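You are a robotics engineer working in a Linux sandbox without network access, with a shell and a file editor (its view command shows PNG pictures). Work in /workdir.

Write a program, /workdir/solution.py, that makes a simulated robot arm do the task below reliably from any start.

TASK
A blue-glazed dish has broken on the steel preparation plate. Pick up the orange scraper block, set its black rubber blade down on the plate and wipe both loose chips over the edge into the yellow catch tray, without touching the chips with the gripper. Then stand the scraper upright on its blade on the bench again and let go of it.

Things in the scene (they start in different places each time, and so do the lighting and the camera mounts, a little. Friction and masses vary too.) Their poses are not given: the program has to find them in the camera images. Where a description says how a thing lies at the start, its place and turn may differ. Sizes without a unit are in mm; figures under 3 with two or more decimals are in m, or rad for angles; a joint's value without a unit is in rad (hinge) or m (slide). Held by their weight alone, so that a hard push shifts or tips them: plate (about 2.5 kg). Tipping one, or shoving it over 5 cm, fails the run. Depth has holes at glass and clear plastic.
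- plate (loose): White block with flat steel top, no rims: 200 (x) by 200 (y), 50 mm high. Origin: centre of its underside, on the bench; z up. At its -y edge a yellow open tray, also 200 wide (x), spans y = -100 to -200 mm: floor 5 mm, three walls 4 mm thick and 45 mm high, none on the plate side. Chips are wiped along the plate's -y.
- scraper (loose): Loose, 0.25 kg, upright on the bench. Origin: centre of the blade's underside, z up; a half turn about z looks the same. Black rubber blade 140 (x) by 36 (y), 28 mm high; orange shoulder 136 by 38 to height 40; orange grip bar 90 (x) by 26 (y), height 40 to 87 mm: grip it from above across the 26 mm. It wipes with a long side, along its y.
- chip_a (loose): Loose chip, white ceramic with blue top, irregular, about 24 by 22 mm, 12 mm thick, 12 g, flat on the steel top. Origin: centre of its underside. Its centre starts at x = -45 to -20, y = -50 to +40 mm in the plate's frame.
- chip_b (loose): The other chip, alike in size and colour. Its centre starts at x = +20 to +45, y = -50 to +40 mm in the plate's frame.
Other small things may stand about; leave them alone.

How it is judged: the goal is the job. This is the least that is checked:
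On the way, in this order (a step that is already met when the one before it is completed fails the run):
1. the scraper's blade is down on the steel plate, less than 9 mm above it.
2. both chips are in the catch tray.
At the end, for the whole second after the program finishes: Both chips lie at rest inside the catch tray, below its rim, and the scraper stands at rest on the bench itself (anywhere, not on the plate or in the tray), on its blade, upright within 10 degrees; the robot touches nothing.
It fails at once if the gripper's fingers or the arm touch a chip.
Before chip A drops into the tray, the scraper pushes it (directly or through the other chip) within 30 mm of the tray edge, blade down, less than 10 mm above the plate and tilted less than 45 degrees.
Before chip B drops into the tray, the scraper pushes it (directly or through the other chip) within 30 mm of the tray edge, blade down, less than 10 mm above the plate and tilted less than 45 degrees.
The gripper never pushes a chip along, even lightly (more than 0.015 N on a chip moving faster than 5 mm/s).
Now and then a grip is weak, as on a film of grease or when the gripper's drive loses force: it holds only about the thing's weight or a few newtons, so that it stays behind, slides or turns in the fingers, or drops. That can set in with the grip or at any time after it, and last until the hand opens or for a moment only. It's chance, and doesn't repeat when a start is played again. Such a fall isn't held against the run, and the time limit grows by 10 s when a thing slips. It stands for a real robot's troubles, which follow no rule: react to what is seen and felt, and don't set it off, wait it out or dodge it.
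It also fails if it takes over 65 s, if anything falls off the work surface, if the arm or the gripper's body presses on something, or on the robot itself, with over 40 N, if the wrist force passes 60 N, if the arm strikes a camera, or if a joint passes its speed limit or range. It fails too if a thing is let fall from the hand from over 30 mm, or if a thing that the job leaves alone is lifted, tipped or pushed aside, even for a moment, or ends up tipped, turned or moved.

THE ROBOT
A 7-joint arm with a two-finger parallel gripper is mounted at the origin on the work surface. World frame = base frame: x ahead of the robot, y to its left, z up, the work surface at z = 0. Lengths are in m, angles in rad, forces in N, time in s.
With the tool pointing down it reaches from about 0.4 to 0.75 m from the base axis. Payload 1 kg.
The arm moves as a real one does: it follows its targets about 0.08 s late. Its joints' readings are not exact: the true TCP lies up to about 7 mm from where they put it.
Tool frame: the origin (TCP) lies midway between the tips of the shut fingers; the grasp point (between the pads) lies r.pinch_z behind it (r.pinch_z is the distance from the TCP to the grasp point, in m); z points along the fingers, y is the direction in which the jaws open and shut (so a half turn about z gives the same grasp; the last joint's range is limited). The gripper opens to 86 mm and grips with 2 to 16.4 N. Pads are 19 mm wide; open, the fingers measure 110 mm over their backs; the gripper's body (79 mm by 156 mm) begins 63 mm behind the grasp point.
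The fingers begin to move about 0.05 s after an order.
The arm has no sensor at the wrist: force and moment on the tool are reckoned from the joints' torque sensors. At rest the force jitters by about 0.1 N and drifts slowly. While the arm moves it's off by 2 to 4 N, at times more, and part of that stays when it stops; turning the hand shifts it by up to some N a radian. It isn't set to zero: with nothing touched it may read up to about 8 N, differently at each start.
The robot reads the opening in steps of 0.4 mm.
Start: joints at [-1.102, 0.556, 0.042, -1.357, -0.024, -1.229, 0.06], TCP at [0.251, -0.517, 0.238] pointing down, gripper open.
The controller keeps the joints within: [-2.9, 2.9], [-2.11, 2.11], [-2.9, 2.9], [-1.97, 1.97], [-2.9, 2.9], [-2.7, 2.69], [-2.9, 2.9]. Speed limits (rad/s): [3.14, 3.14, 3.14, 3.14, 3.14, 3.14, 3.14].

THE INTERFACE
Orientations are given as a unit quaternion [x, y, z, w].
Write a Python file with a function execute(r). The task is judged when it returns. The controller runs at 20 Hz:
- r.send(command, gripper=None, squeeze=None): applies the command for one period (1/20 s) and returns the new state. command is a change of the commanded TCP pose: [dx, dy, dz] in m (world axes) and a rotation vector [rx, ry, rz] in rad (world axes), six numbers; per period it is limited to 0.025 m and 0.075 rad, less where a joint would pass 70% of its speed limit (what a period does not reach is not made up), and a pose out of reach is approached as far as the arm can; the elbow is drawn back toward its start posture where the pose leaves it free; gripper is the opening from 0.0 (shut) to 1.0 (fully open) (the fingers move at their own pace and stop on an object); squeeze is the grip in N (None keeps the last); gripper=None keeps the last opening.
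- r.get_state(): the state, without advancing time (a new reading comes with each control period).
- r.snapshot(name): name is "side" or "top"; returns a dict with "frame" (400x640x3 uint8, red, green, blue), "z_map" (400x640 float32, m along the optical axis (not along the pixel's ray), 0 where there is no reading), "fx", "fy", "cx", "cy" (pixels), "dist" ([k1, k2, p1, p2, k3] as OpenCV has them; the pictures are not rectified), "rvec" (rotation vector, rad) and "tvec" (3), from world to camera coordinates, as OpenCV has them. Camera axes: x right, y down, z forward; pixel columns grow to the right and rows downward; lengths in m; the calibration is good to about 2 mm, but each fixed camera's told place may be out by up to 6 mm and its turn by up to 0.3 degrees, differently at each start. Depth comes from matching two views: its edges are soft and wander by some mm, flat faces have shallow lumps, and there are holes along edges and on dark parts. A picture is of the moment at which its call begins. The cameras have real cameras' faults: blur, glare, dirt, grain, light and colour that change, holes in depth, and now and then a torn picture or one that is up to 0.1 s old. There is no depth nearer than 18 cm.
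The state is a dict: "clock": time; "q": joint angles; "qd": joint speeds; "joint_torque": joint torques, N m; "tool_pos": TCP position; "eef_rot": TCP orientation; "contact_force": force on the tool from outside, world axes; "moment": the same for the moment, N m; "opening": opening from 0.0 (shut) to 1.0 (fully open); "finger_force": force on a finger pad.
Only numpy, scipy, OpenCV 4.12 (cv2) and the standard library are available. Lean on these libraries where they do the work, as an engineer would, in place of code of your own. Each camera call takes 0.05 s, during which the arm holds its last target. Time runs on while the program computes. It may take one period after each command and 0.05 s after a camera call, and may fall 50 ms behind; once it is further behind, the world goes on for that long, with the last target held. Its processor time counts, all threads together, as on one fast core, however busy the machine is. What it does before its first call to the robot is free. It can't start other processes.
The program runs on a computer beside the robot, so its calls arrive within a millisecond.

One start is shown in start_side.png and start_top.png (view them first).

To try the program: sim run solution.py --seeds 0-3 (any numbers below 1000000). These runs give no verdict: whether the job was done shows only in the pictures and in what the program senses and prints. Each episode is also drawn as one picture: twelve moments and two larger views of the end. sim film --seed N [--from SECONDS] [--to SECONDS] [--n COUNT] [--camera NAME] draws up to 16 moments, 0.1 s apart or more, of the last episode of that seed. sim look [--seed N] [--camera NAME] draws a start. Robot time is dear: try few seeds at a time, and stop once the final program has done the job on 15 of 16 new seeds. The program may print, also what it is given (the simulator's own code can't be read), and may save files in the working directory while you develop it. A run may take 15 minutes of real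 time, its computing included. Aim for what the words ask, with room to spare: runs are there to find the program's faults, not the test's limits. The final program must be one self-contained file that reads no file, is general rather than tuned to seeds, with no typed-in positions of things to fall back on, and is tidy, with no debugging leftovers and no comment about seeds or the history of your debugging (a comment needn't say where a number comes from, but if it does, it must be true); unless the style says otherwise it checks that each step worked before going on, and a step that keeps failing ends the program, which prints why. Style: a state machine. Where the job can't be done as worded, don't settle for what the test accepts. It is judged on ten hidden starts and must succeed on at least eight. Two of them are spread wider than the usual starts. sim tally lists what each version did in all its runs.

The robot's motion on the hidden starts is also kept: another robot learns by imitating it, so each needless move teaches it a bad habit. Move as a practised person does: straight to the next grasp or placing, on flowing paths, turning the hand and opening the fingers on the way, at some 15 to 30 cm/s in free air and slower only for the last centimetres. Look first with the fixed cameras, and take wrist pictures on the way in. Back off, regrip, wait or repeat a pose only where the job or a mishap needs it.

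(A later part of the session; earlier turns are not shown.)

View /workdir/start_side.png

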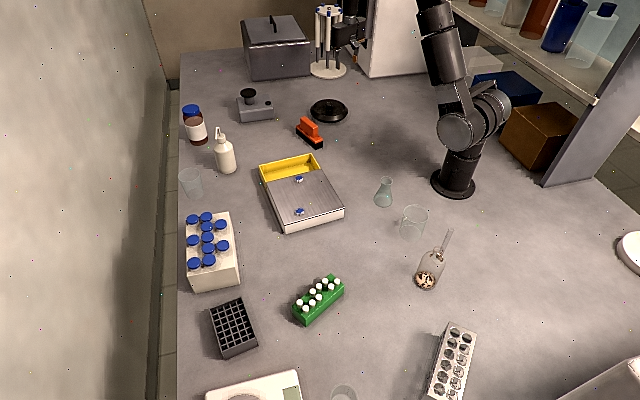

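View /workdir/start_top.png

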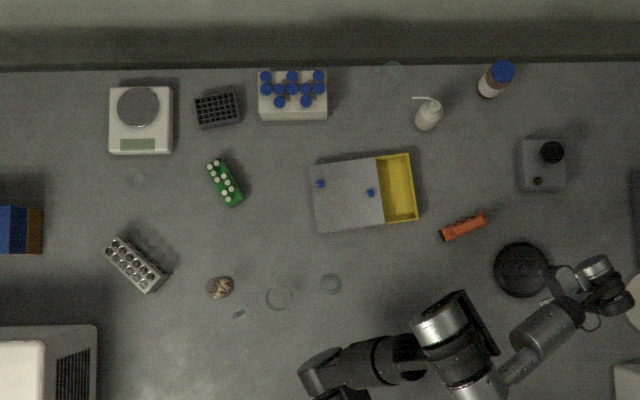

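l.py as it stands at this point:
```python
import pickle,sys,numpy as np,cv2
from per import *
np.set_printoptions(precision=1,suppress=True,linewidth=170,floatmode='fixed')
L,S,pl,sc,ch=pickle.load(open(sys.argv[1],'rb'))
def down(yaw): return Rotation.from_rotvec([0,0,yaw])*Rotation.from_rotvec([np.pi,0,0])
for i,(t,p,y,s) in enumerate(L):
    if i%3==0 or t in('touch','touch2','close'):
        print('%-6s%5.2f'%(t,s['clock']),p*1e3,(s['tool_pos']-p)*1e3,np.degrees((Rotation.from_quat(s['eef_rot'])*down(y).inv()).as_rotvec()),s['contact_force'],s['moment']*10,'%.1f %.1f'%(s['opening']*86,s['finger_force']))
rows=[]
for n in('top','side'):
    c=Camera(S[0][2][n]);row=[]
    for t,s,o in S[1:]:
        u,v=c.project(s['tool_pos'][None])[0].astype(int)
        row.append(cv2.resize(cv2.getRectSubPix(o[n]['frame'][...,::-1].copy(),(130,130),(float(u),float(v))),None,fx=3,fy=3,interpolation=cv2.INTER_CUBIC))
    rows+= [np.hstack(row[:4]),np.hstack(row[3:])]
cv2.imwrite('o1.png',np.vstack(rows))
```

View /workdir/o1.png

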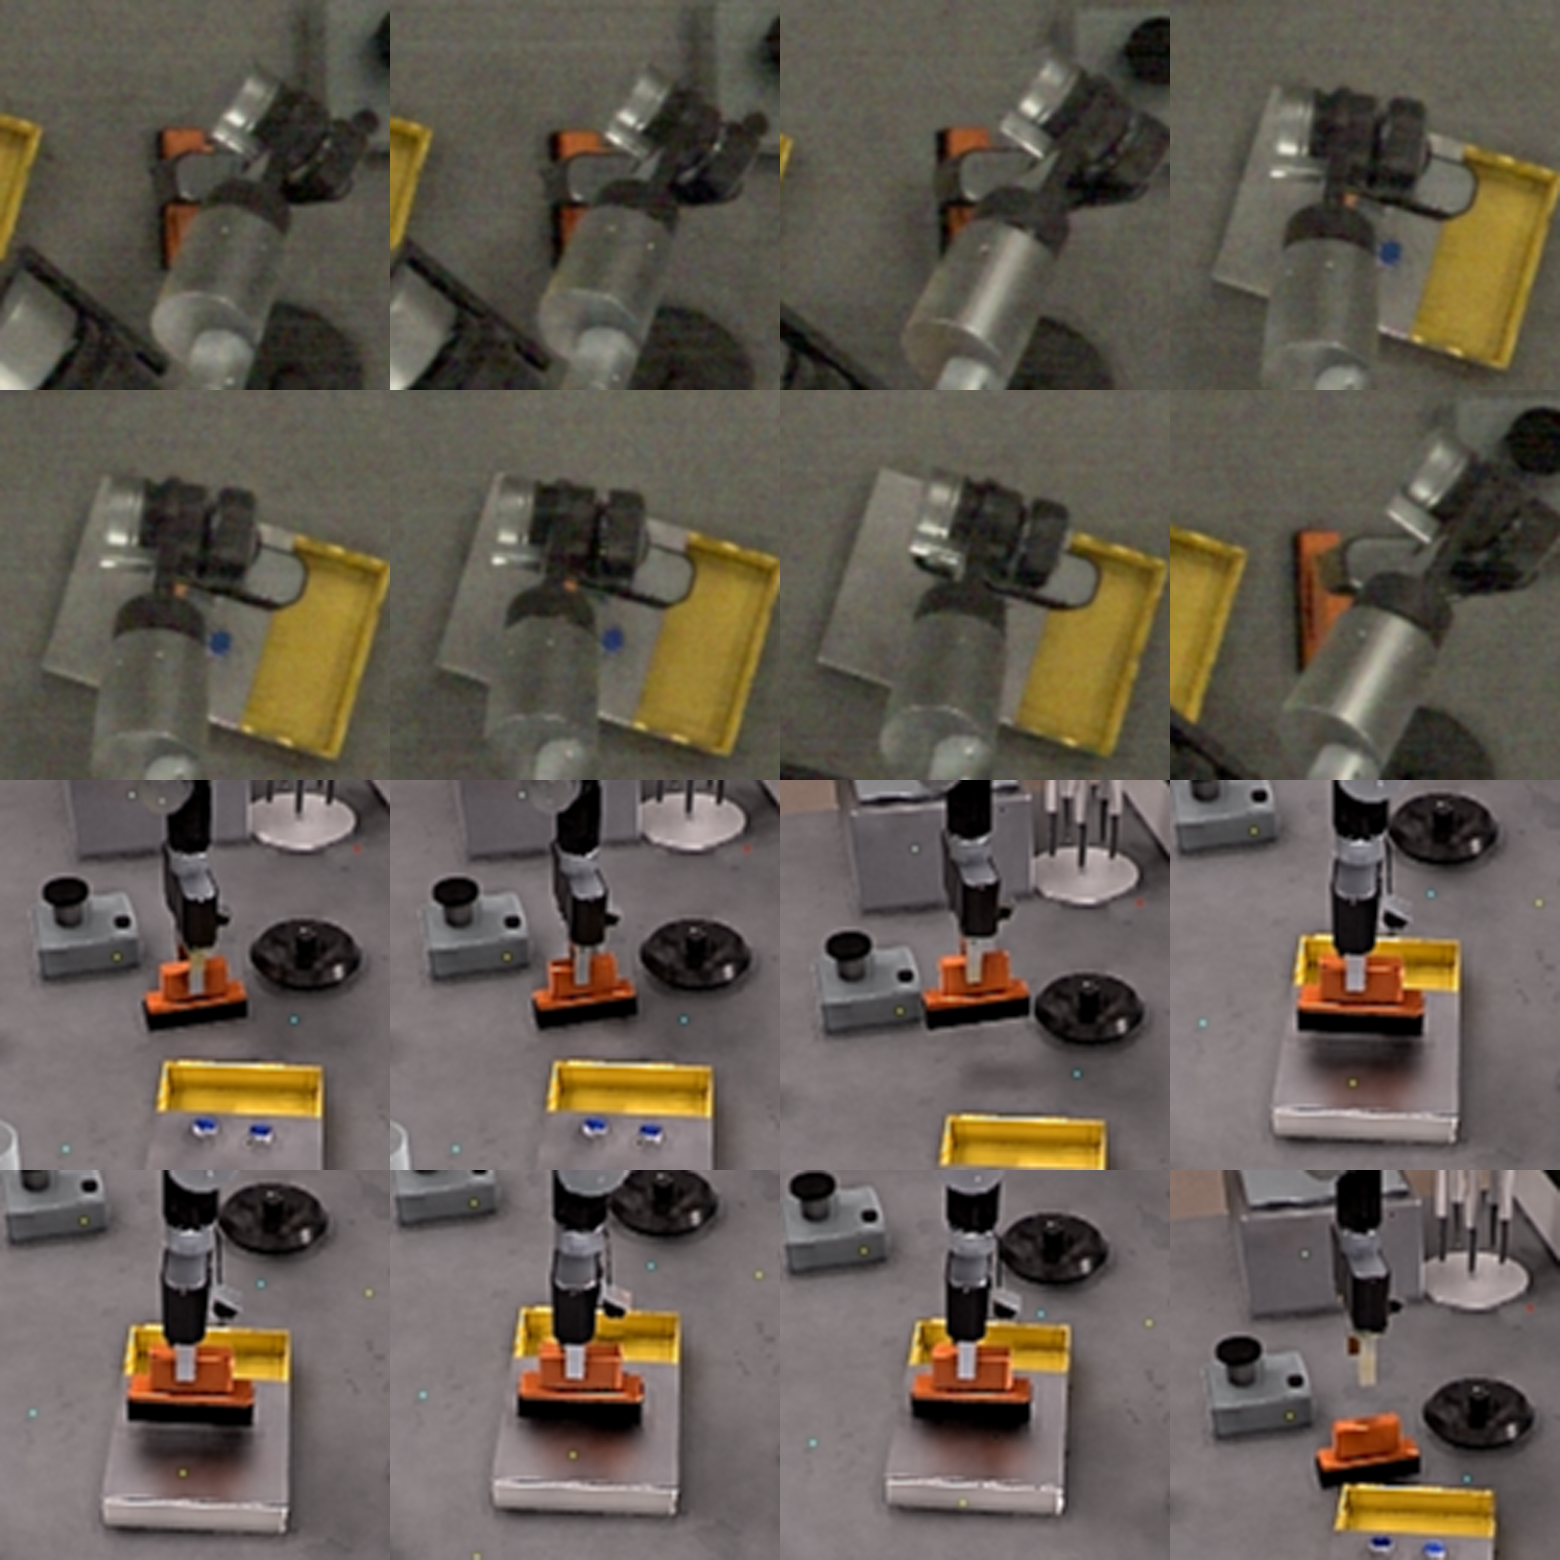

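```bash
cd /workdir; python3 l.py data/p627.pkl | awk 'NR<75 || NR%2==0' | cut -c1-135
```

View /workdir/o1.png

```text
app    0.22 [ 250.5 -512.7  229.2] [-0.1 -0.3 -0.0] [ 1.0  0.4 -0.1] [-1.2 -0.5  0.6] [ 1.2  0.8 -1.0] 86.1 0.0
app    0.37 [ 253.2 -510.1  228.1] [-0.4 -3.2  2.9] [-0.2 -0.3 -1.1] [ 0.9 -1.3 -0.1] [ 0.6 -0.1 -0.1] 71.1 0.0
app    0.52 [ 258.8 -504.7  225.7] [-6.2 -7.8  7.5] [-0.8 -0.2 -2.3] [-1.5 -1.7  1.1] [-0.6  0.7 -0.7] 68.9 0.0
app    0.67 [ 266.9 -496.8  222.2] [-5.5 -8.2  8.7] [-0.8 -0.4 -2.9] [ 1.3 -0.5  0.4] [ 0.4 -0.2  1.0] 68.9 0.0
app    0.82 [ 277.2 -486.8  217.7] [-7.1 -9.4  9.2] [-0.7 -0.5 -3.6] [0.5 0.6 0.2] [0.7 0.2 0.8] 68.9 0.0
app    0.97 [ 289.2 -475.2  212.6] [ -7.6 -10.0   9.6] [-0.6 -0.6 -4.0] [ 0.4 -0.0  1.0] [0.0 0.0 0.4] 68.9 0.0
app    1.12 [ 302.6 -462.2  206.8] [ -8.2 -10.7  10.0] [-0.5 -0.7 -4.4] [2.1 0.6 0.2] [0.8 0.1 1.9] 68.9 0.0
app    1.27 [ 317.0 -448.2  200.6] [ -8.6 -11.2  10.2] [-0.3 -0.8 -4.7] [1.3 0.7 1.0] [0.5 0.0 1.4] 68.9 0.0
app    1.42 [ 332.0 -433.6  194.1] [ -8.8 -11.5  10.4] [-0.2 -0.9 -4.9] [1.7 2.0 0.3] [0.7 0.2 2.4] 68.9 0.0
app    1.57 [ 347.3 -418.8  187.5] [ -8.9 -11.7  10.5] [ 0.0 -0.9 -5.0] [2.2 3.0 0.2] [0.9 0.1 3.2] 68.9 0.0
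app    1.72 [ 362.5 -404.1  180.9] [ -8.8 -11.7  10.6] [ 0.2 -0.9 -4.9] [1.1 3.3 0.6] [0.8 0.1 3.2] 68.9 0.0
app    1.87 [ 377.1 -389.9  174.6] [ -8.4 -11.8  12.0] [ 0.3 -1.0 -4.7] [1.1 4.4 0.9] [1.1 0.0 3.7] 68.9 0.0
app    2.02 [ 390.9 -376.5  168.6] [ -7.6 -11.9  14.4] [ 0.2 -1.1 -4.4] [0.3 5.6 0.3] [1.1 0.8 4.7] 68.9 0.0
app    2.17 [ 403.4 -364.4  163.2] [ -6.9 -11.4  14.6] [ 0.3 -1.1 -4.0] [-0.6  5.9 -0.8] [0.9 1.5 4.9] 68.9 0.0
app    2.32 [ 414.3 -353.8  158.5] [ -6.0 -10.8  14.3] [ 0.4 -1.0 -3.5] [-1.3  6.4  0.5] [1.3 0.7 5.6] 68.9 0.0
app    2.47 [ 423.1 -345.2  154.7] [ -5.0 -10.0  13.9] [ 0.5 -0.9 -2.9] [-1.4  5.8  0.0] [1.1 1.0 5.0] 68.9 0.0
app    2.62 [ 429.6 -338.9  151.9] [-3.9 -8.8 13.2] [ 0.6 -0.8 -2.2] [-0.5  6.9  0.0] [1.2 0.9 5.1] 68.9 0.0
app    2.77 [ 433.3 -335.3  150.3] [-2.0 -5.5 11.9] [ 0.8 -0.7 -1.0] [-1.9  6.8  0.4] [1.3 1.0 5.4] 68.9 0.0
desc   2.92 [ 434.0 -334.6  149.2] [-0.8 -2.5  9.9] [ 0.9 -0.5  0.1] [-2.2  7.2  0.3] [1.6 1.0 5.5] 68.9 0.0
desc   3.07 [ 434.0 -334.6  138.8] [ 0.3 -4.9 15.8] [ 0.8 -0.7  0.0] [-2.1  7.5  2.2] [2.4 0.2 6.0] 68.9 0.0
desc   3.22 [ 434.0 -334.6  119.9] [ 3.5 -6.9 20.3] [ 0.6 -1.0 -0.1] [-0.7  6.9  2.1] [1.8 0.1 5.0] 68.9 0.0
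desc   3.37 [ 434.0 -334.6   97.1] [ 2.4 -5.8 20.0] [ 0.8 -0.8 -0.0] [-2.0  8.1  1.4] [2.0 0.5 6.2] 68.9 0.0
desc   3.52 [ 434.0 -334.6   75.1] [ 2.4 -5.5 18.7] [ 0.8 -0.8 -0.0] [-0.4  8.4  0.1] [1.6 0.8 5.6] 68.9 0.0
desc   3.67 [ 434.0 -334.6   58.6] [ 1.9 -5.2 15.3] [ 0.9 -0.7 -0.0] [-1.5  6.9  0.8] [1.5 0.4 5.1] 68.9 0.0
desc   3.82 [ 434.0 -334.6   52.0] [ 1.0 -4.5  9.9] [ 1.0 -0.6 -0.0] [-1.5  8.5 -1.2] [1.2 1.5 6.4] 68.9 0.0
w      3.97 [ 434.0 -334.6   52.0] [ 0.2 -4.0  8.8] [ 0.9 -0.6 -0.0] [-1.5  7.7  0.7] [1.6 0.9 5.9] 68.9 0.0
w      4.12 [ 434.0 -334.6   52.0] [-1.1 -3.0  8.6] [ 1.0 -0.5 -0.0] [-1.7  8.1 -0.3] [1.2 1.4 5.9] 68.9 0.0
w      4.27 [ 434.0 -334.6   52.0] [-0.3 -3.6  8.7] [ 1.0 -0.6 -0.0] [-2.0  7.8 -0.3] [1.1 1.5 6.1] 68.9 0.0
close  4.47 [ 434.0 -334.6   52.0] [ 0.6 -4.1  8.9] [ 0.9 -0.7 -0.0] [-2.5  7.8 -0.8] [0.8 1.7 6.3] 68.9 0.0
close  4.52 [ 434.0 -334.6   52.0] [ 0.5 -4.3  9.0] [ 0.9 -0.7 -0.0] [-2.4  7.4 -0.8] [0.6 1.9 6.0] 65.0 0.0
close  4.57 [ 434.0 -334.6   52.0] [ 0.5 -4.5  9.1] [ 0.9 -0.7 -0.1] [-2.4  7.7 -0.9] [0.7 1.9 6.2] 57.4 0.0
close  4.62 [ 434.0 -334.6   52.0] [ 0.7 -4.5  9.1] [ 0.9 -0.7 -0.1] [-2.6  7.4 -0.7] [0.7 1.8 6.2] 48.8 0.0
close  4.67 [ 434.0 -334.6   52.0] [ 0.8 -4.5  9.1] [ 0.9 -0.7 -0.0] [-2.6  7.4 -0.5] [0.9 1.9 6.2] 40.2 0.0
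close  4.72 [ 434.0 -334.6   52.0] [ 1.0 -4.4  9.1] [ 0.9 -0.7 -0.0] [-2.7  7.7 -0.6] [0.8 1.6 6.3] 30.9 0.0
close  4.77 [ 434.0 -334.6   52.0] [ 0.2 -4.1  9.0] [ 0.9 -0.6 -0.1] [-3.2  8.7 -0.6] [1.5 1.3 5.9] 26.2 16.1
close  4.82 [ 434.0 -334.6   52.0] [ 0.4 -4.1  9.0] [ 0.9 -0.6 -0.1] [-2.7  8.5  1.2] [2.9 2.5 5.9] 26.2 16.1
close  4.87 [ 434.0 -334.6   52.0] [ 0.3 -4.2  9.0] [ 0.9 -0.6 -0.1] [-2.6  8.0  1.0] [2.7 2.5 5.8] 26.2 16.1
close  4.92 [ 434.0 -334.6   52.0] [ 0.4 -4.2  9.0] [ 0.9 -0.6 -0.1] [-2.7  8.2  1.0] [2.8 2.5 5.8] 26.2 16.1
close  4.97 [ 434.0 -334.6   52.0] [ 0.4 -4.2  9.0] [ 0.9 -0.6 -0.1] [-3.0  8.1  1.1] [3.0 2.9 5.8] 26.2 16.1
close  5.02 [ 434.0 -334.6   52.0] [ 0.4 -4.2  9.0] [ 0.9 -0.6 -0.1] [-2.8  8.1  1.1] [3.0 2.6 5.7] 26.2 16.1
close  5.07 [ 434.0 -334.6   52.0] [ 0.4 -4.2  9.0] [ 0.9 -0.6 -0.1] [-2.8  7.9  1.2] [3.1 2.7 5.8] 26.2 16.1
close  5.12 [ 434.0 -334.6   52.0] [ 0.4 -4.2  9.0] [ 0.9 -0.6 -0.1] [-2.7  8.2  1.3] [3.3 2.7 5.6] 26.2 16.2
close  5.17 [ 434.0 -334.6   52.0] [ 0.4 -4.2  9.0] [ 0.9 -0.6 -0.1] [-2.9  8.3  1.1] [3.5 2.9 5.7] 26.2 16.2
close  5.22 [ 434.0 -334.6   52.0] [ 0.4 -4.2  9.0] [ 0.9 -0.6 -0.1] [-2.9  8.3  1.3] [3.4 3.0 5.7] 26.2 16.2
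close  5.27 [ 434.0 -334.6   52.0] [ 0.4 -4.2  9.0] [ 0.9 -0.6 -0.1] [-3.0  8.5  1.3] [3.4 3.0 5.8] 26.2 16.2
close  5.32 [ 434.0 -334.6   52.0] [ 0.4 -4.2  9.0] [ 0.9 -0.6 -0.1] [-2.9  8.4  1.5] [3.6 3.0 5.7] 26.2 16.2
close  5.37 [ 434.0 -334.6   52.0] [ 0.4 -4.2  9.0] [ 0.9 -0.6 -0.1] [-2.9  8.5  1.4] [3.7 3.2 5.8] 26.2 16.2
close  5.42 [ 434.0 -334.6   52.0] [ 0.4 -4.2  9.0] [ 0.9 -0.6 -0.1] [-2.9  8.5  1.2] [4.0 3.2 5.7] 26.2 16.2
lift   5.67 [ 434.0 -334.6   63.9] [ 0.2 -3.6 -2.4] [ 1.1 -0.5 -0.0] [-1.6  6.4 -3.4] [0.4 0.2 5.6] 26.2 16.1
lift   5.82 [ 434.0 -334.6   90.9] [-1.3 -2.5 -9.0] [ 1.3 -0.2 -0.0] [-1.6  6.7 -3.6] [0.7 1.4 4.9] 26.2 16.1
lift   5.97 [ 434.0 -334.6  120.1] [ 0.1 -3.7 -6.7] [ 1.1 -0.4 -0.0] [-2.7  7.2 -2.4] [1.3 1.5 5.7] 26.2 16.1
lift   6.12 [ 434.0 -334.6  138.5] [ 0.8 -4.4  0.8] [ 1.0 -0.6 -0.0] [-1.9  6.6 -2.4] [0.6 1.6 5.1] 26.2 16.1
w      6.27 [ 434.0 -334.6  140.0] [ 1.0 -4.5  8.1] [ 0.9 -0.7 -0.0] [-2.7  7.1 -2.2] [0.9 1.2 6.2] 26.2 16.1
w      6.42 [ 434.0 -334.6  140.0] [-0.0 -3.7  8.0] [ 1.0 -0.5 -0.0] [-2.8  7.2 -2.6] [1.1 1.2 6.1] 26.2 16.1
carry  6.67 [ 435.0 -332.1  140.0] [-0.5 -6.7  8.6] [ 0.9 -0.6  0.2] [-1.5  7.1 -2.4] [1.0 1.1 5.5] 26.2 16.1
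carry  6.82 [ 440.0 -319.4  140.0] [ -1.7 -13.3   9.8] [ 0.8 -0.7  0.5] [-1.7  7.2 -2.9] [1.1 1.8 5.7] 26.2 16.1
carry  6.97 [ 448.4 -297.6  140.0] [ -1.3 -16.2  10.7] [ 0.8 -0.9  1.0] [-0.1  6.5 -2.0] [1.4 0.6 4.5] 26.2 16.1
carry  7.12 [ 459.8 -268.4  140.0] [ -2.4 -19.4  10.8] [ 0.7 -1.0  1.4] [-2.1  6.1 -1.9] [0.9 0.9 5.2] 26.2 16.1
carry  7.27 [ 473.4 -233.3  140.0] [ -3.0 -21.2  10.9] [ 0.7 -1.0  1.7] [-1.2  5.2 -2.4] [0.9 1.1 4.6] 26.2 16.1
carry  7.42 [ 488.7 -194.2  140.0] [ -3.4 -22.4  11.0] [ 0.7 -1.1  1.9] [-2.1  5.9 -2.9] [0.8 1.4 5.5] 26.2 16.1
carry  7.57 [ 504.9 -152.5  140.0] [ -4.1 -22.6  11.5] [ 0.6 -1.2  2.0] [-0.0  6.2 -2.0] [1.1 0.0 5.3] 26.2 16.1
carry  7.72 [ 521.4 -110.0  140.0] [ -6.5 -21.8  12.9] [ 0.6 -1.3  2.1] [-0.6  5.8 -1.4] [1.6 1.0 4.6] 26.2 16.1
carry  7.87 [537.6 -68.3 140.0] [ -5.5 -21.0  13.6] [ 0.5 -1.5  2.0] [ 1.1  5.2 -3.0] [0.9 1.3 3.9] 26.2 16.1
carry  8.02 [552.8 -29.1 140.0] [ -5.2 -19.3  13.4] [ 0.5 -1.5  2.0] [ 1.2  5.2 -2.5] [1.1 0.7 4.1] 26.2 16.1
carry  8.17 [566.5   5.9 140.0] [ -4.6 -16.8  13.2] [ 0.5 -1.5  1.8] [ 1.6  4.9 -2.4] [1.1 0.4 3.8] 26.2 16.1
carry  8.32 [577.8  35.1 140.0] [ -3.7 -13.6  13.0] [ 0.5 -1.5  1.5] [ 1.6  4.2 -2.5] [1.0 0.5 3.4] 26.2 16.1
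carry  8.47 [586.3  56.9 140.0] [-2.6 -9.4 12.8] [ 0.5 -1.5  1.2] [ 0.3  5.0 -1.4] [ 1.5 -0.3  4.1] 26.2 16.1
carry  8.62 [591.2  69.6 140.0] [-1.3 -5.5 12.6] [ 0.6 -1.5  0.6] [ 0.6  5.5 -2.5] [1.6 0.5 4.5] 26.2 16.1
low    8.77 [592.2  72.1 138.7] [ 0.6 -3.7 13.2] [ 0.4 -1.4 -0.0] [ 1.6  5.7 -2.1] [1.8 0.4 4.5] 26.2 16.1
low    8.92 [592.2  72.1 126.7] [ 3.8 -4.7 19.3] [ 0.2 -1.7 -0.1] [ 0.9  4.2 -1.1] [ 0.4 -0.9  3.9] 26.2 16.1
w      9.07 [592.2  72.1 122.0] [-0.2 -1.7  9.0] [ 0.3 -0.9  0.1] [ 1.5  4.7 -3.5] [1.5 0.8 3.8] 26.2 16.1
w      9.22 [592.2  72.1 122.0] [ 2.0 -4.7  9.4] [ 0.2 -1.3 -0.0] [ 2.4  4.2 -0.5] [ 0.5 -1.6  4.0] 26.2 16.1
touch  9.47 [592.2  72.1 121.0] [ 0.7 -4.6  8.8] [ 0.2 -1.0 -0.1] [ 1.5  4.8 -2.4] [1.0 0.5 4.3] 26.2 16.1
touch  9.52 [592.2  72.1 120.0] [ 0.5 -4.7  9.4] [ 0.2 -1.0 -0.1] [ 1.3  4.9 -2.0] [0.9 0.4 4.4] 26.2 16.1
touch  9.62 [592.2  72.1 118.0] [ 1.0 -4.5 10.6] [ 0.2 -1.1 -0.1] [ 1.5  5.5 -1.5] [ 1.3 -0.3  4.8] 26.2 16.1
touch  9.72 [592.2  72.1 116.0] [ 1.0 -4.4 11.6] [ 0.2 -1.2 -0.0] [ 1.5  5.4 -1.3] [ 1.1 -0.5  4.7] 26.2 16.1
touch  9.82 [592.2  72.1 114.0] [ 1.4 -4.5 12.7] [ 0.2 -1.3 -0.1] [ 0.5  5.1 -0.8] [ 0.9 -0.2  4.5] 26.2 16.1
touch  9.92 [592.2  72.1 112.0] [ 1.2 -4.4 12.0] [ 0.2 -1.3 -0.0] [ 0.2  4.8 -2.1] [1.2 0.3 4.5] 26.2 16.1
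touch 10.02 [592.2  72.1 110.0] [ 0.7 -4.4 11.0] [ 0.2 -1.1 -0.0] [ 0.6  4.5 -2.7] [0.9 0.8 3.9] 26.2 16.1
touch 10.12 [592.2  72.1 108.0] [ 0.8 -4.4 10.8] [ 0.2 -1.1 -0.0] [ 1.1  4.4 -2.0] [0.9 0.1 4.0] 26.2 16.1
touch 10.22 [592.2  72.1 106.0] [ 0.8 -4.4 10.6] [ 0.2 -1.1 -0.0] [ 2.4  3.9 -2.5] [0.8 0.0 3.4] 26.2 16.1
touch 10.32 [592.2  72.1 104.0] [ 0.8 -4.4 10.5] [ 0.2 -1.1 -0.0] [ 1.7  4.2 -2.0] [0.8 0.1 3.8] 26.2 16.1
touch 10.42 [592.2  72.1 102.0] [ 0.7 -4.4 10.5] [ 0.2 -1.1 -0.0] [ 1.9  4.3 -1.8] [ 0.7 -0.2  3.7] 26.2 16.1
touch 10.52 [592.2  72.1 100.0] [ 1.4 -4.4 11.0] [ 0.2 -1.2 -0.0] [2.5 5.4 1.2] [ 1.1 -0.6  4.6] 26.2 16.1
touch 10.62 [592.2  72.1  98.0] [ 1.7 -4.0 12.6] [ 0.2 -1.3 -0.0] [0.8 6.0 6.2] [2.2 2.9 4.3] 26.2 16.2
w     10.82 [592.2  72.1  98.0] [ 1.6 -3.7 12.4] [ 0.3 -1.2 -0.0] [-1.1  6.9 11.2] [4.0 5.8 4.4] 26.2 16.2
ease  11.22 [592.2  72.1  99.5] [ 1.6 -3.6 10.9] [ 0.2 -1.2 -0.0] [-1.7  6.8 12.9] [3.8 7.1 4.4] 26.2 16.2
w     11.52 [592.2  72.1 100.0] [ 1.6 -3.6 10.4] [ 0.2 -1.2 -0.1] [-2.0  6.6 13.9] [3.8 7.7 4.1] 26.2 16.2
wipe  11.82 [593.7  67.7 100.0] [ 0.2  0.8 10.3] [ 0.4 -1.1 -0.1] [-3.2  7.8 14.9] [ 7.8 10.0  4.3] 26.2 16.3
wipe  12.12 [600.3  47.6 100.0] [-3.2 14.6 10.7] [ 1.1 -1.0  0.2] [-2.4 14.2 12.7] [23.3  9.7  4.8] 26.2 16.6
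wipe  12.42 [610.2  17.1 100.0] [-3.5 13.6 10.6] [ 1.0 -1.0  0.1] [-3.3 13.7 13.8] [22.3  8.8  5.3] 26.2 16.6
wipe  12.72 [621.4 -17.3 100.0] [-2.4 10.4 10.4] [ 0.7 -1.2 -0.0] [-1.2  8.8 20.0] [18.2  6.1  4.4] 26.2 16.5
wipe  13.02 [631.7 -48.9 100.0] [-1.4 11.6 10.4] [ 0.9 -1.2  0.2] [-0.6 10.3 10.1] [17.5  4.5  4.8] 26.2 16.4
wipe  13.32 [639.0 -71.2 100.0] [-1.4 10.1 10.4] [ 1.0 -1.0  0.3] [-1.7 13.8 13.5] [19.8  6.9  6.9] 26.2 16.5
w     13.62 [641.2 -78.0 100.0] [ 0.5  3.9 10.4] [ 0.8 -1.2  0.2] [-0.4 11.9 11.7] [16.4  5.2  6.2] 26.2 16.4
lift2 14.02 [641.2 -78.0 103.0] [0.5 3.9 7.4] [ 0.8 -1.1  0.2] [-0.3 11.8 11.4] [15.7  5.1  5.8] 26.2 16.4
back  14.32 [640.6 -78.7 140.0] [-0.5 -5.3  1.6] [ 0.1 -0.7 -0.3] [ 1.7  4.0 -0.5] [ 0.4 -0.5  4.1] 26.2 16.3
back  14.62 [ 615.8 -109.4  140.0] [9.0 6.2 6.6] [ 0.4 -0.9 -1.6] [ 1.6  5.5 -2.9] [1.1 0.2 4.5] 26.2 16.3
back  14.92 [ 566.4 -170.6  140.0] [12.8 10.9  7.4] [ 0.6 -0.8 -2.6] [ 0.0  6.8 -1.5] [ 1.7 -0.3  5.6] 26.2 16.3
back  15.22 [ 508.8 -242.0  140.0] [13.0 10.4  8.2] [ 0.7 -0.7 -2.8] [ 0.4  6.3 -3.3] [1.0 1.1 4.7] 26.2 16.3
back  15.52 [ 459.4 -303.2  140.0] [9.1 5.6 8.6] [ 0.8 -0.6 -2.3] [-1.6  6.3 -3.2] [0.6 1.8 5.4] 26.2 16.3
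back  15.82 [ 434.6 -333.9  140.0] [ 1.7 -3.7  8.6] [ 0.9 -0.5 -1.0] [-2.0  7.2 -3.5] [0.3 2.2 6.0] 26.2 16.3
low2  16.12 [ 434.0 -334.6  106.0] [ 4.4 -6.9 28.1] [ 0.4 -1.4  0.1] [ 0.0  6.0 -1.7] [0.6 0.2 4.5] 26.2 16.3
touch216.42 [ 434.0 -334.6   71.0] [ 0.9 -4.3 11.8] [ 1.0 -0.7  0.0] [-1.4  6.2 -2.8] [2.1 0.5 4.4] 26.2 16.3
touch216.52 [ 434.0 -334.6   69.0] [ 1.5 -5.6 12.3] [ 0.8 -0.9 -0.0] [-1.7  6.6 -1.6] [1.3 0.5 5.5] 26.2 16.3
touch216.62 [ 434.0 -334.6   67.0] [ 1.4 -5.1 12.2] [ 0.8 -0.8 -0.0] [-1.9  8.0 -1.4] [2.3 0.6 5.7] 26.2 16.3
touch216.72 [ 434.0 -334.6   65.0] [ 1.7 -4.9 11.6] [ 0.8 -0.8 -0.0] [-2.2  6.9 -1.1] [2.0 0.1 5.8] 26.2 16.3
touch216.82 [ 434.0 -334.6   63.0] [ 1.4 -4.8 11.3] [ 0.8 -0.8 -0.0] [-2.6  6.5 -1.7] [1.7 0.9 5.4] 26.2 16.3
touch216.92 [ 434.0 -334.6   61.0] [ 1.2 -4.6 10.8] [ 0.9 -0.7 -0.0] [-1.9  6.7 -2.1] [1.3 0.9 5.2] 26.2 16.3
touch217.02 [ 434.0 -334.6   59.0] [ 0.9 -4.4 10.6] [ 0.9 -0.7 -0.0] [-2.2  6.2 -1.8] [1.6 0.8 5.1] 26.2 16.3
touch217.12 [ 434.0 -334.6   57.0] [ 0.9 -4.5 10.5] [ 0.9 -0.7 -0.0] [-1.8  6.8 -1.9] [1.6 0.6 5.4] 26.2 16.3
touch217.22 [ 434.0 -334.6   55.0] [ 0.8 -4.4 10.5] [ 0.9 -0.7 -0.0] [-2.0  7.7 -1.6] [2.0 0.5 6.1] 26.2 16.3
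touch217.32 [ 434.0 -334.6   53.0] [ 0.8 -4.4 10.4] [ 0.9 -0.7 -0.0] [-1.4  7.1 -2.0] [1.8 0.7 5.3] 26.2 16.3
touch217.42 [ 434.0 -334.6   51.0] [ 0.8 -4.5 10.5] [ 0.9 -0.7 -0.0] [-1.6  6.8 -1.2] [1.1 0.9 4.8] 26.2 16.3
touch217.52 [ 434.0 -334.6   49.0] [ 0.5 -5.3 11.6] [ 0.8 -0.7 -0.1] [-1.8  7.1  2.8] [4.6 2.9 5.2] 26.2 16.4
w     17.62 [ 434.0 -334.6   48.0] [ 0.7 -5.4 12.5] [ 0.8 -0.7 -0.1] [-3.0  8.8 13.2] [8.0 5.5 5.1] 26.2 16.4
open  17.92 [ 434.0 -334.6   48.0] [ 0.6 -5.4 12.5] [ 0.7 -0.7 -0.1] [-2.1  8.6 13.6] [7.0 4.0 5.4] 26.2 16.4
open  18.22 [ 434.0 -334.6   48.0] [-0.1 -3.8  8.5] [ 1.0 -0.6 -0.0] [-1.6  5.7  1.2] [1.5 0.2 4.6] 66.8 0.0
up    18.52 [ 434.0 -334.6   49.3] [ 0.4 -4.2  7.6] [ 0.9 -0.7 -0.0] [-1.9  5.9  1.1] [1.4 0.7 5.0] 68.9 0.0
up    18.82 [ 434.0 -334.6   93.6] [-0.3 -3.8 -7.3] [ 1.1 -0.4 -0.0] [-1.4  6.5  0.2] [1.0 0.9 5.2] 68.9 0.0
up    19.12 [ 434.0 -334.6  149.7] [ 0.0 -4.3 -2.6] [ 1.0 -0.5 -0.1] [-1.8  7.1  0.7] [1.4 0.9 5.4] 68.9 0.0
```

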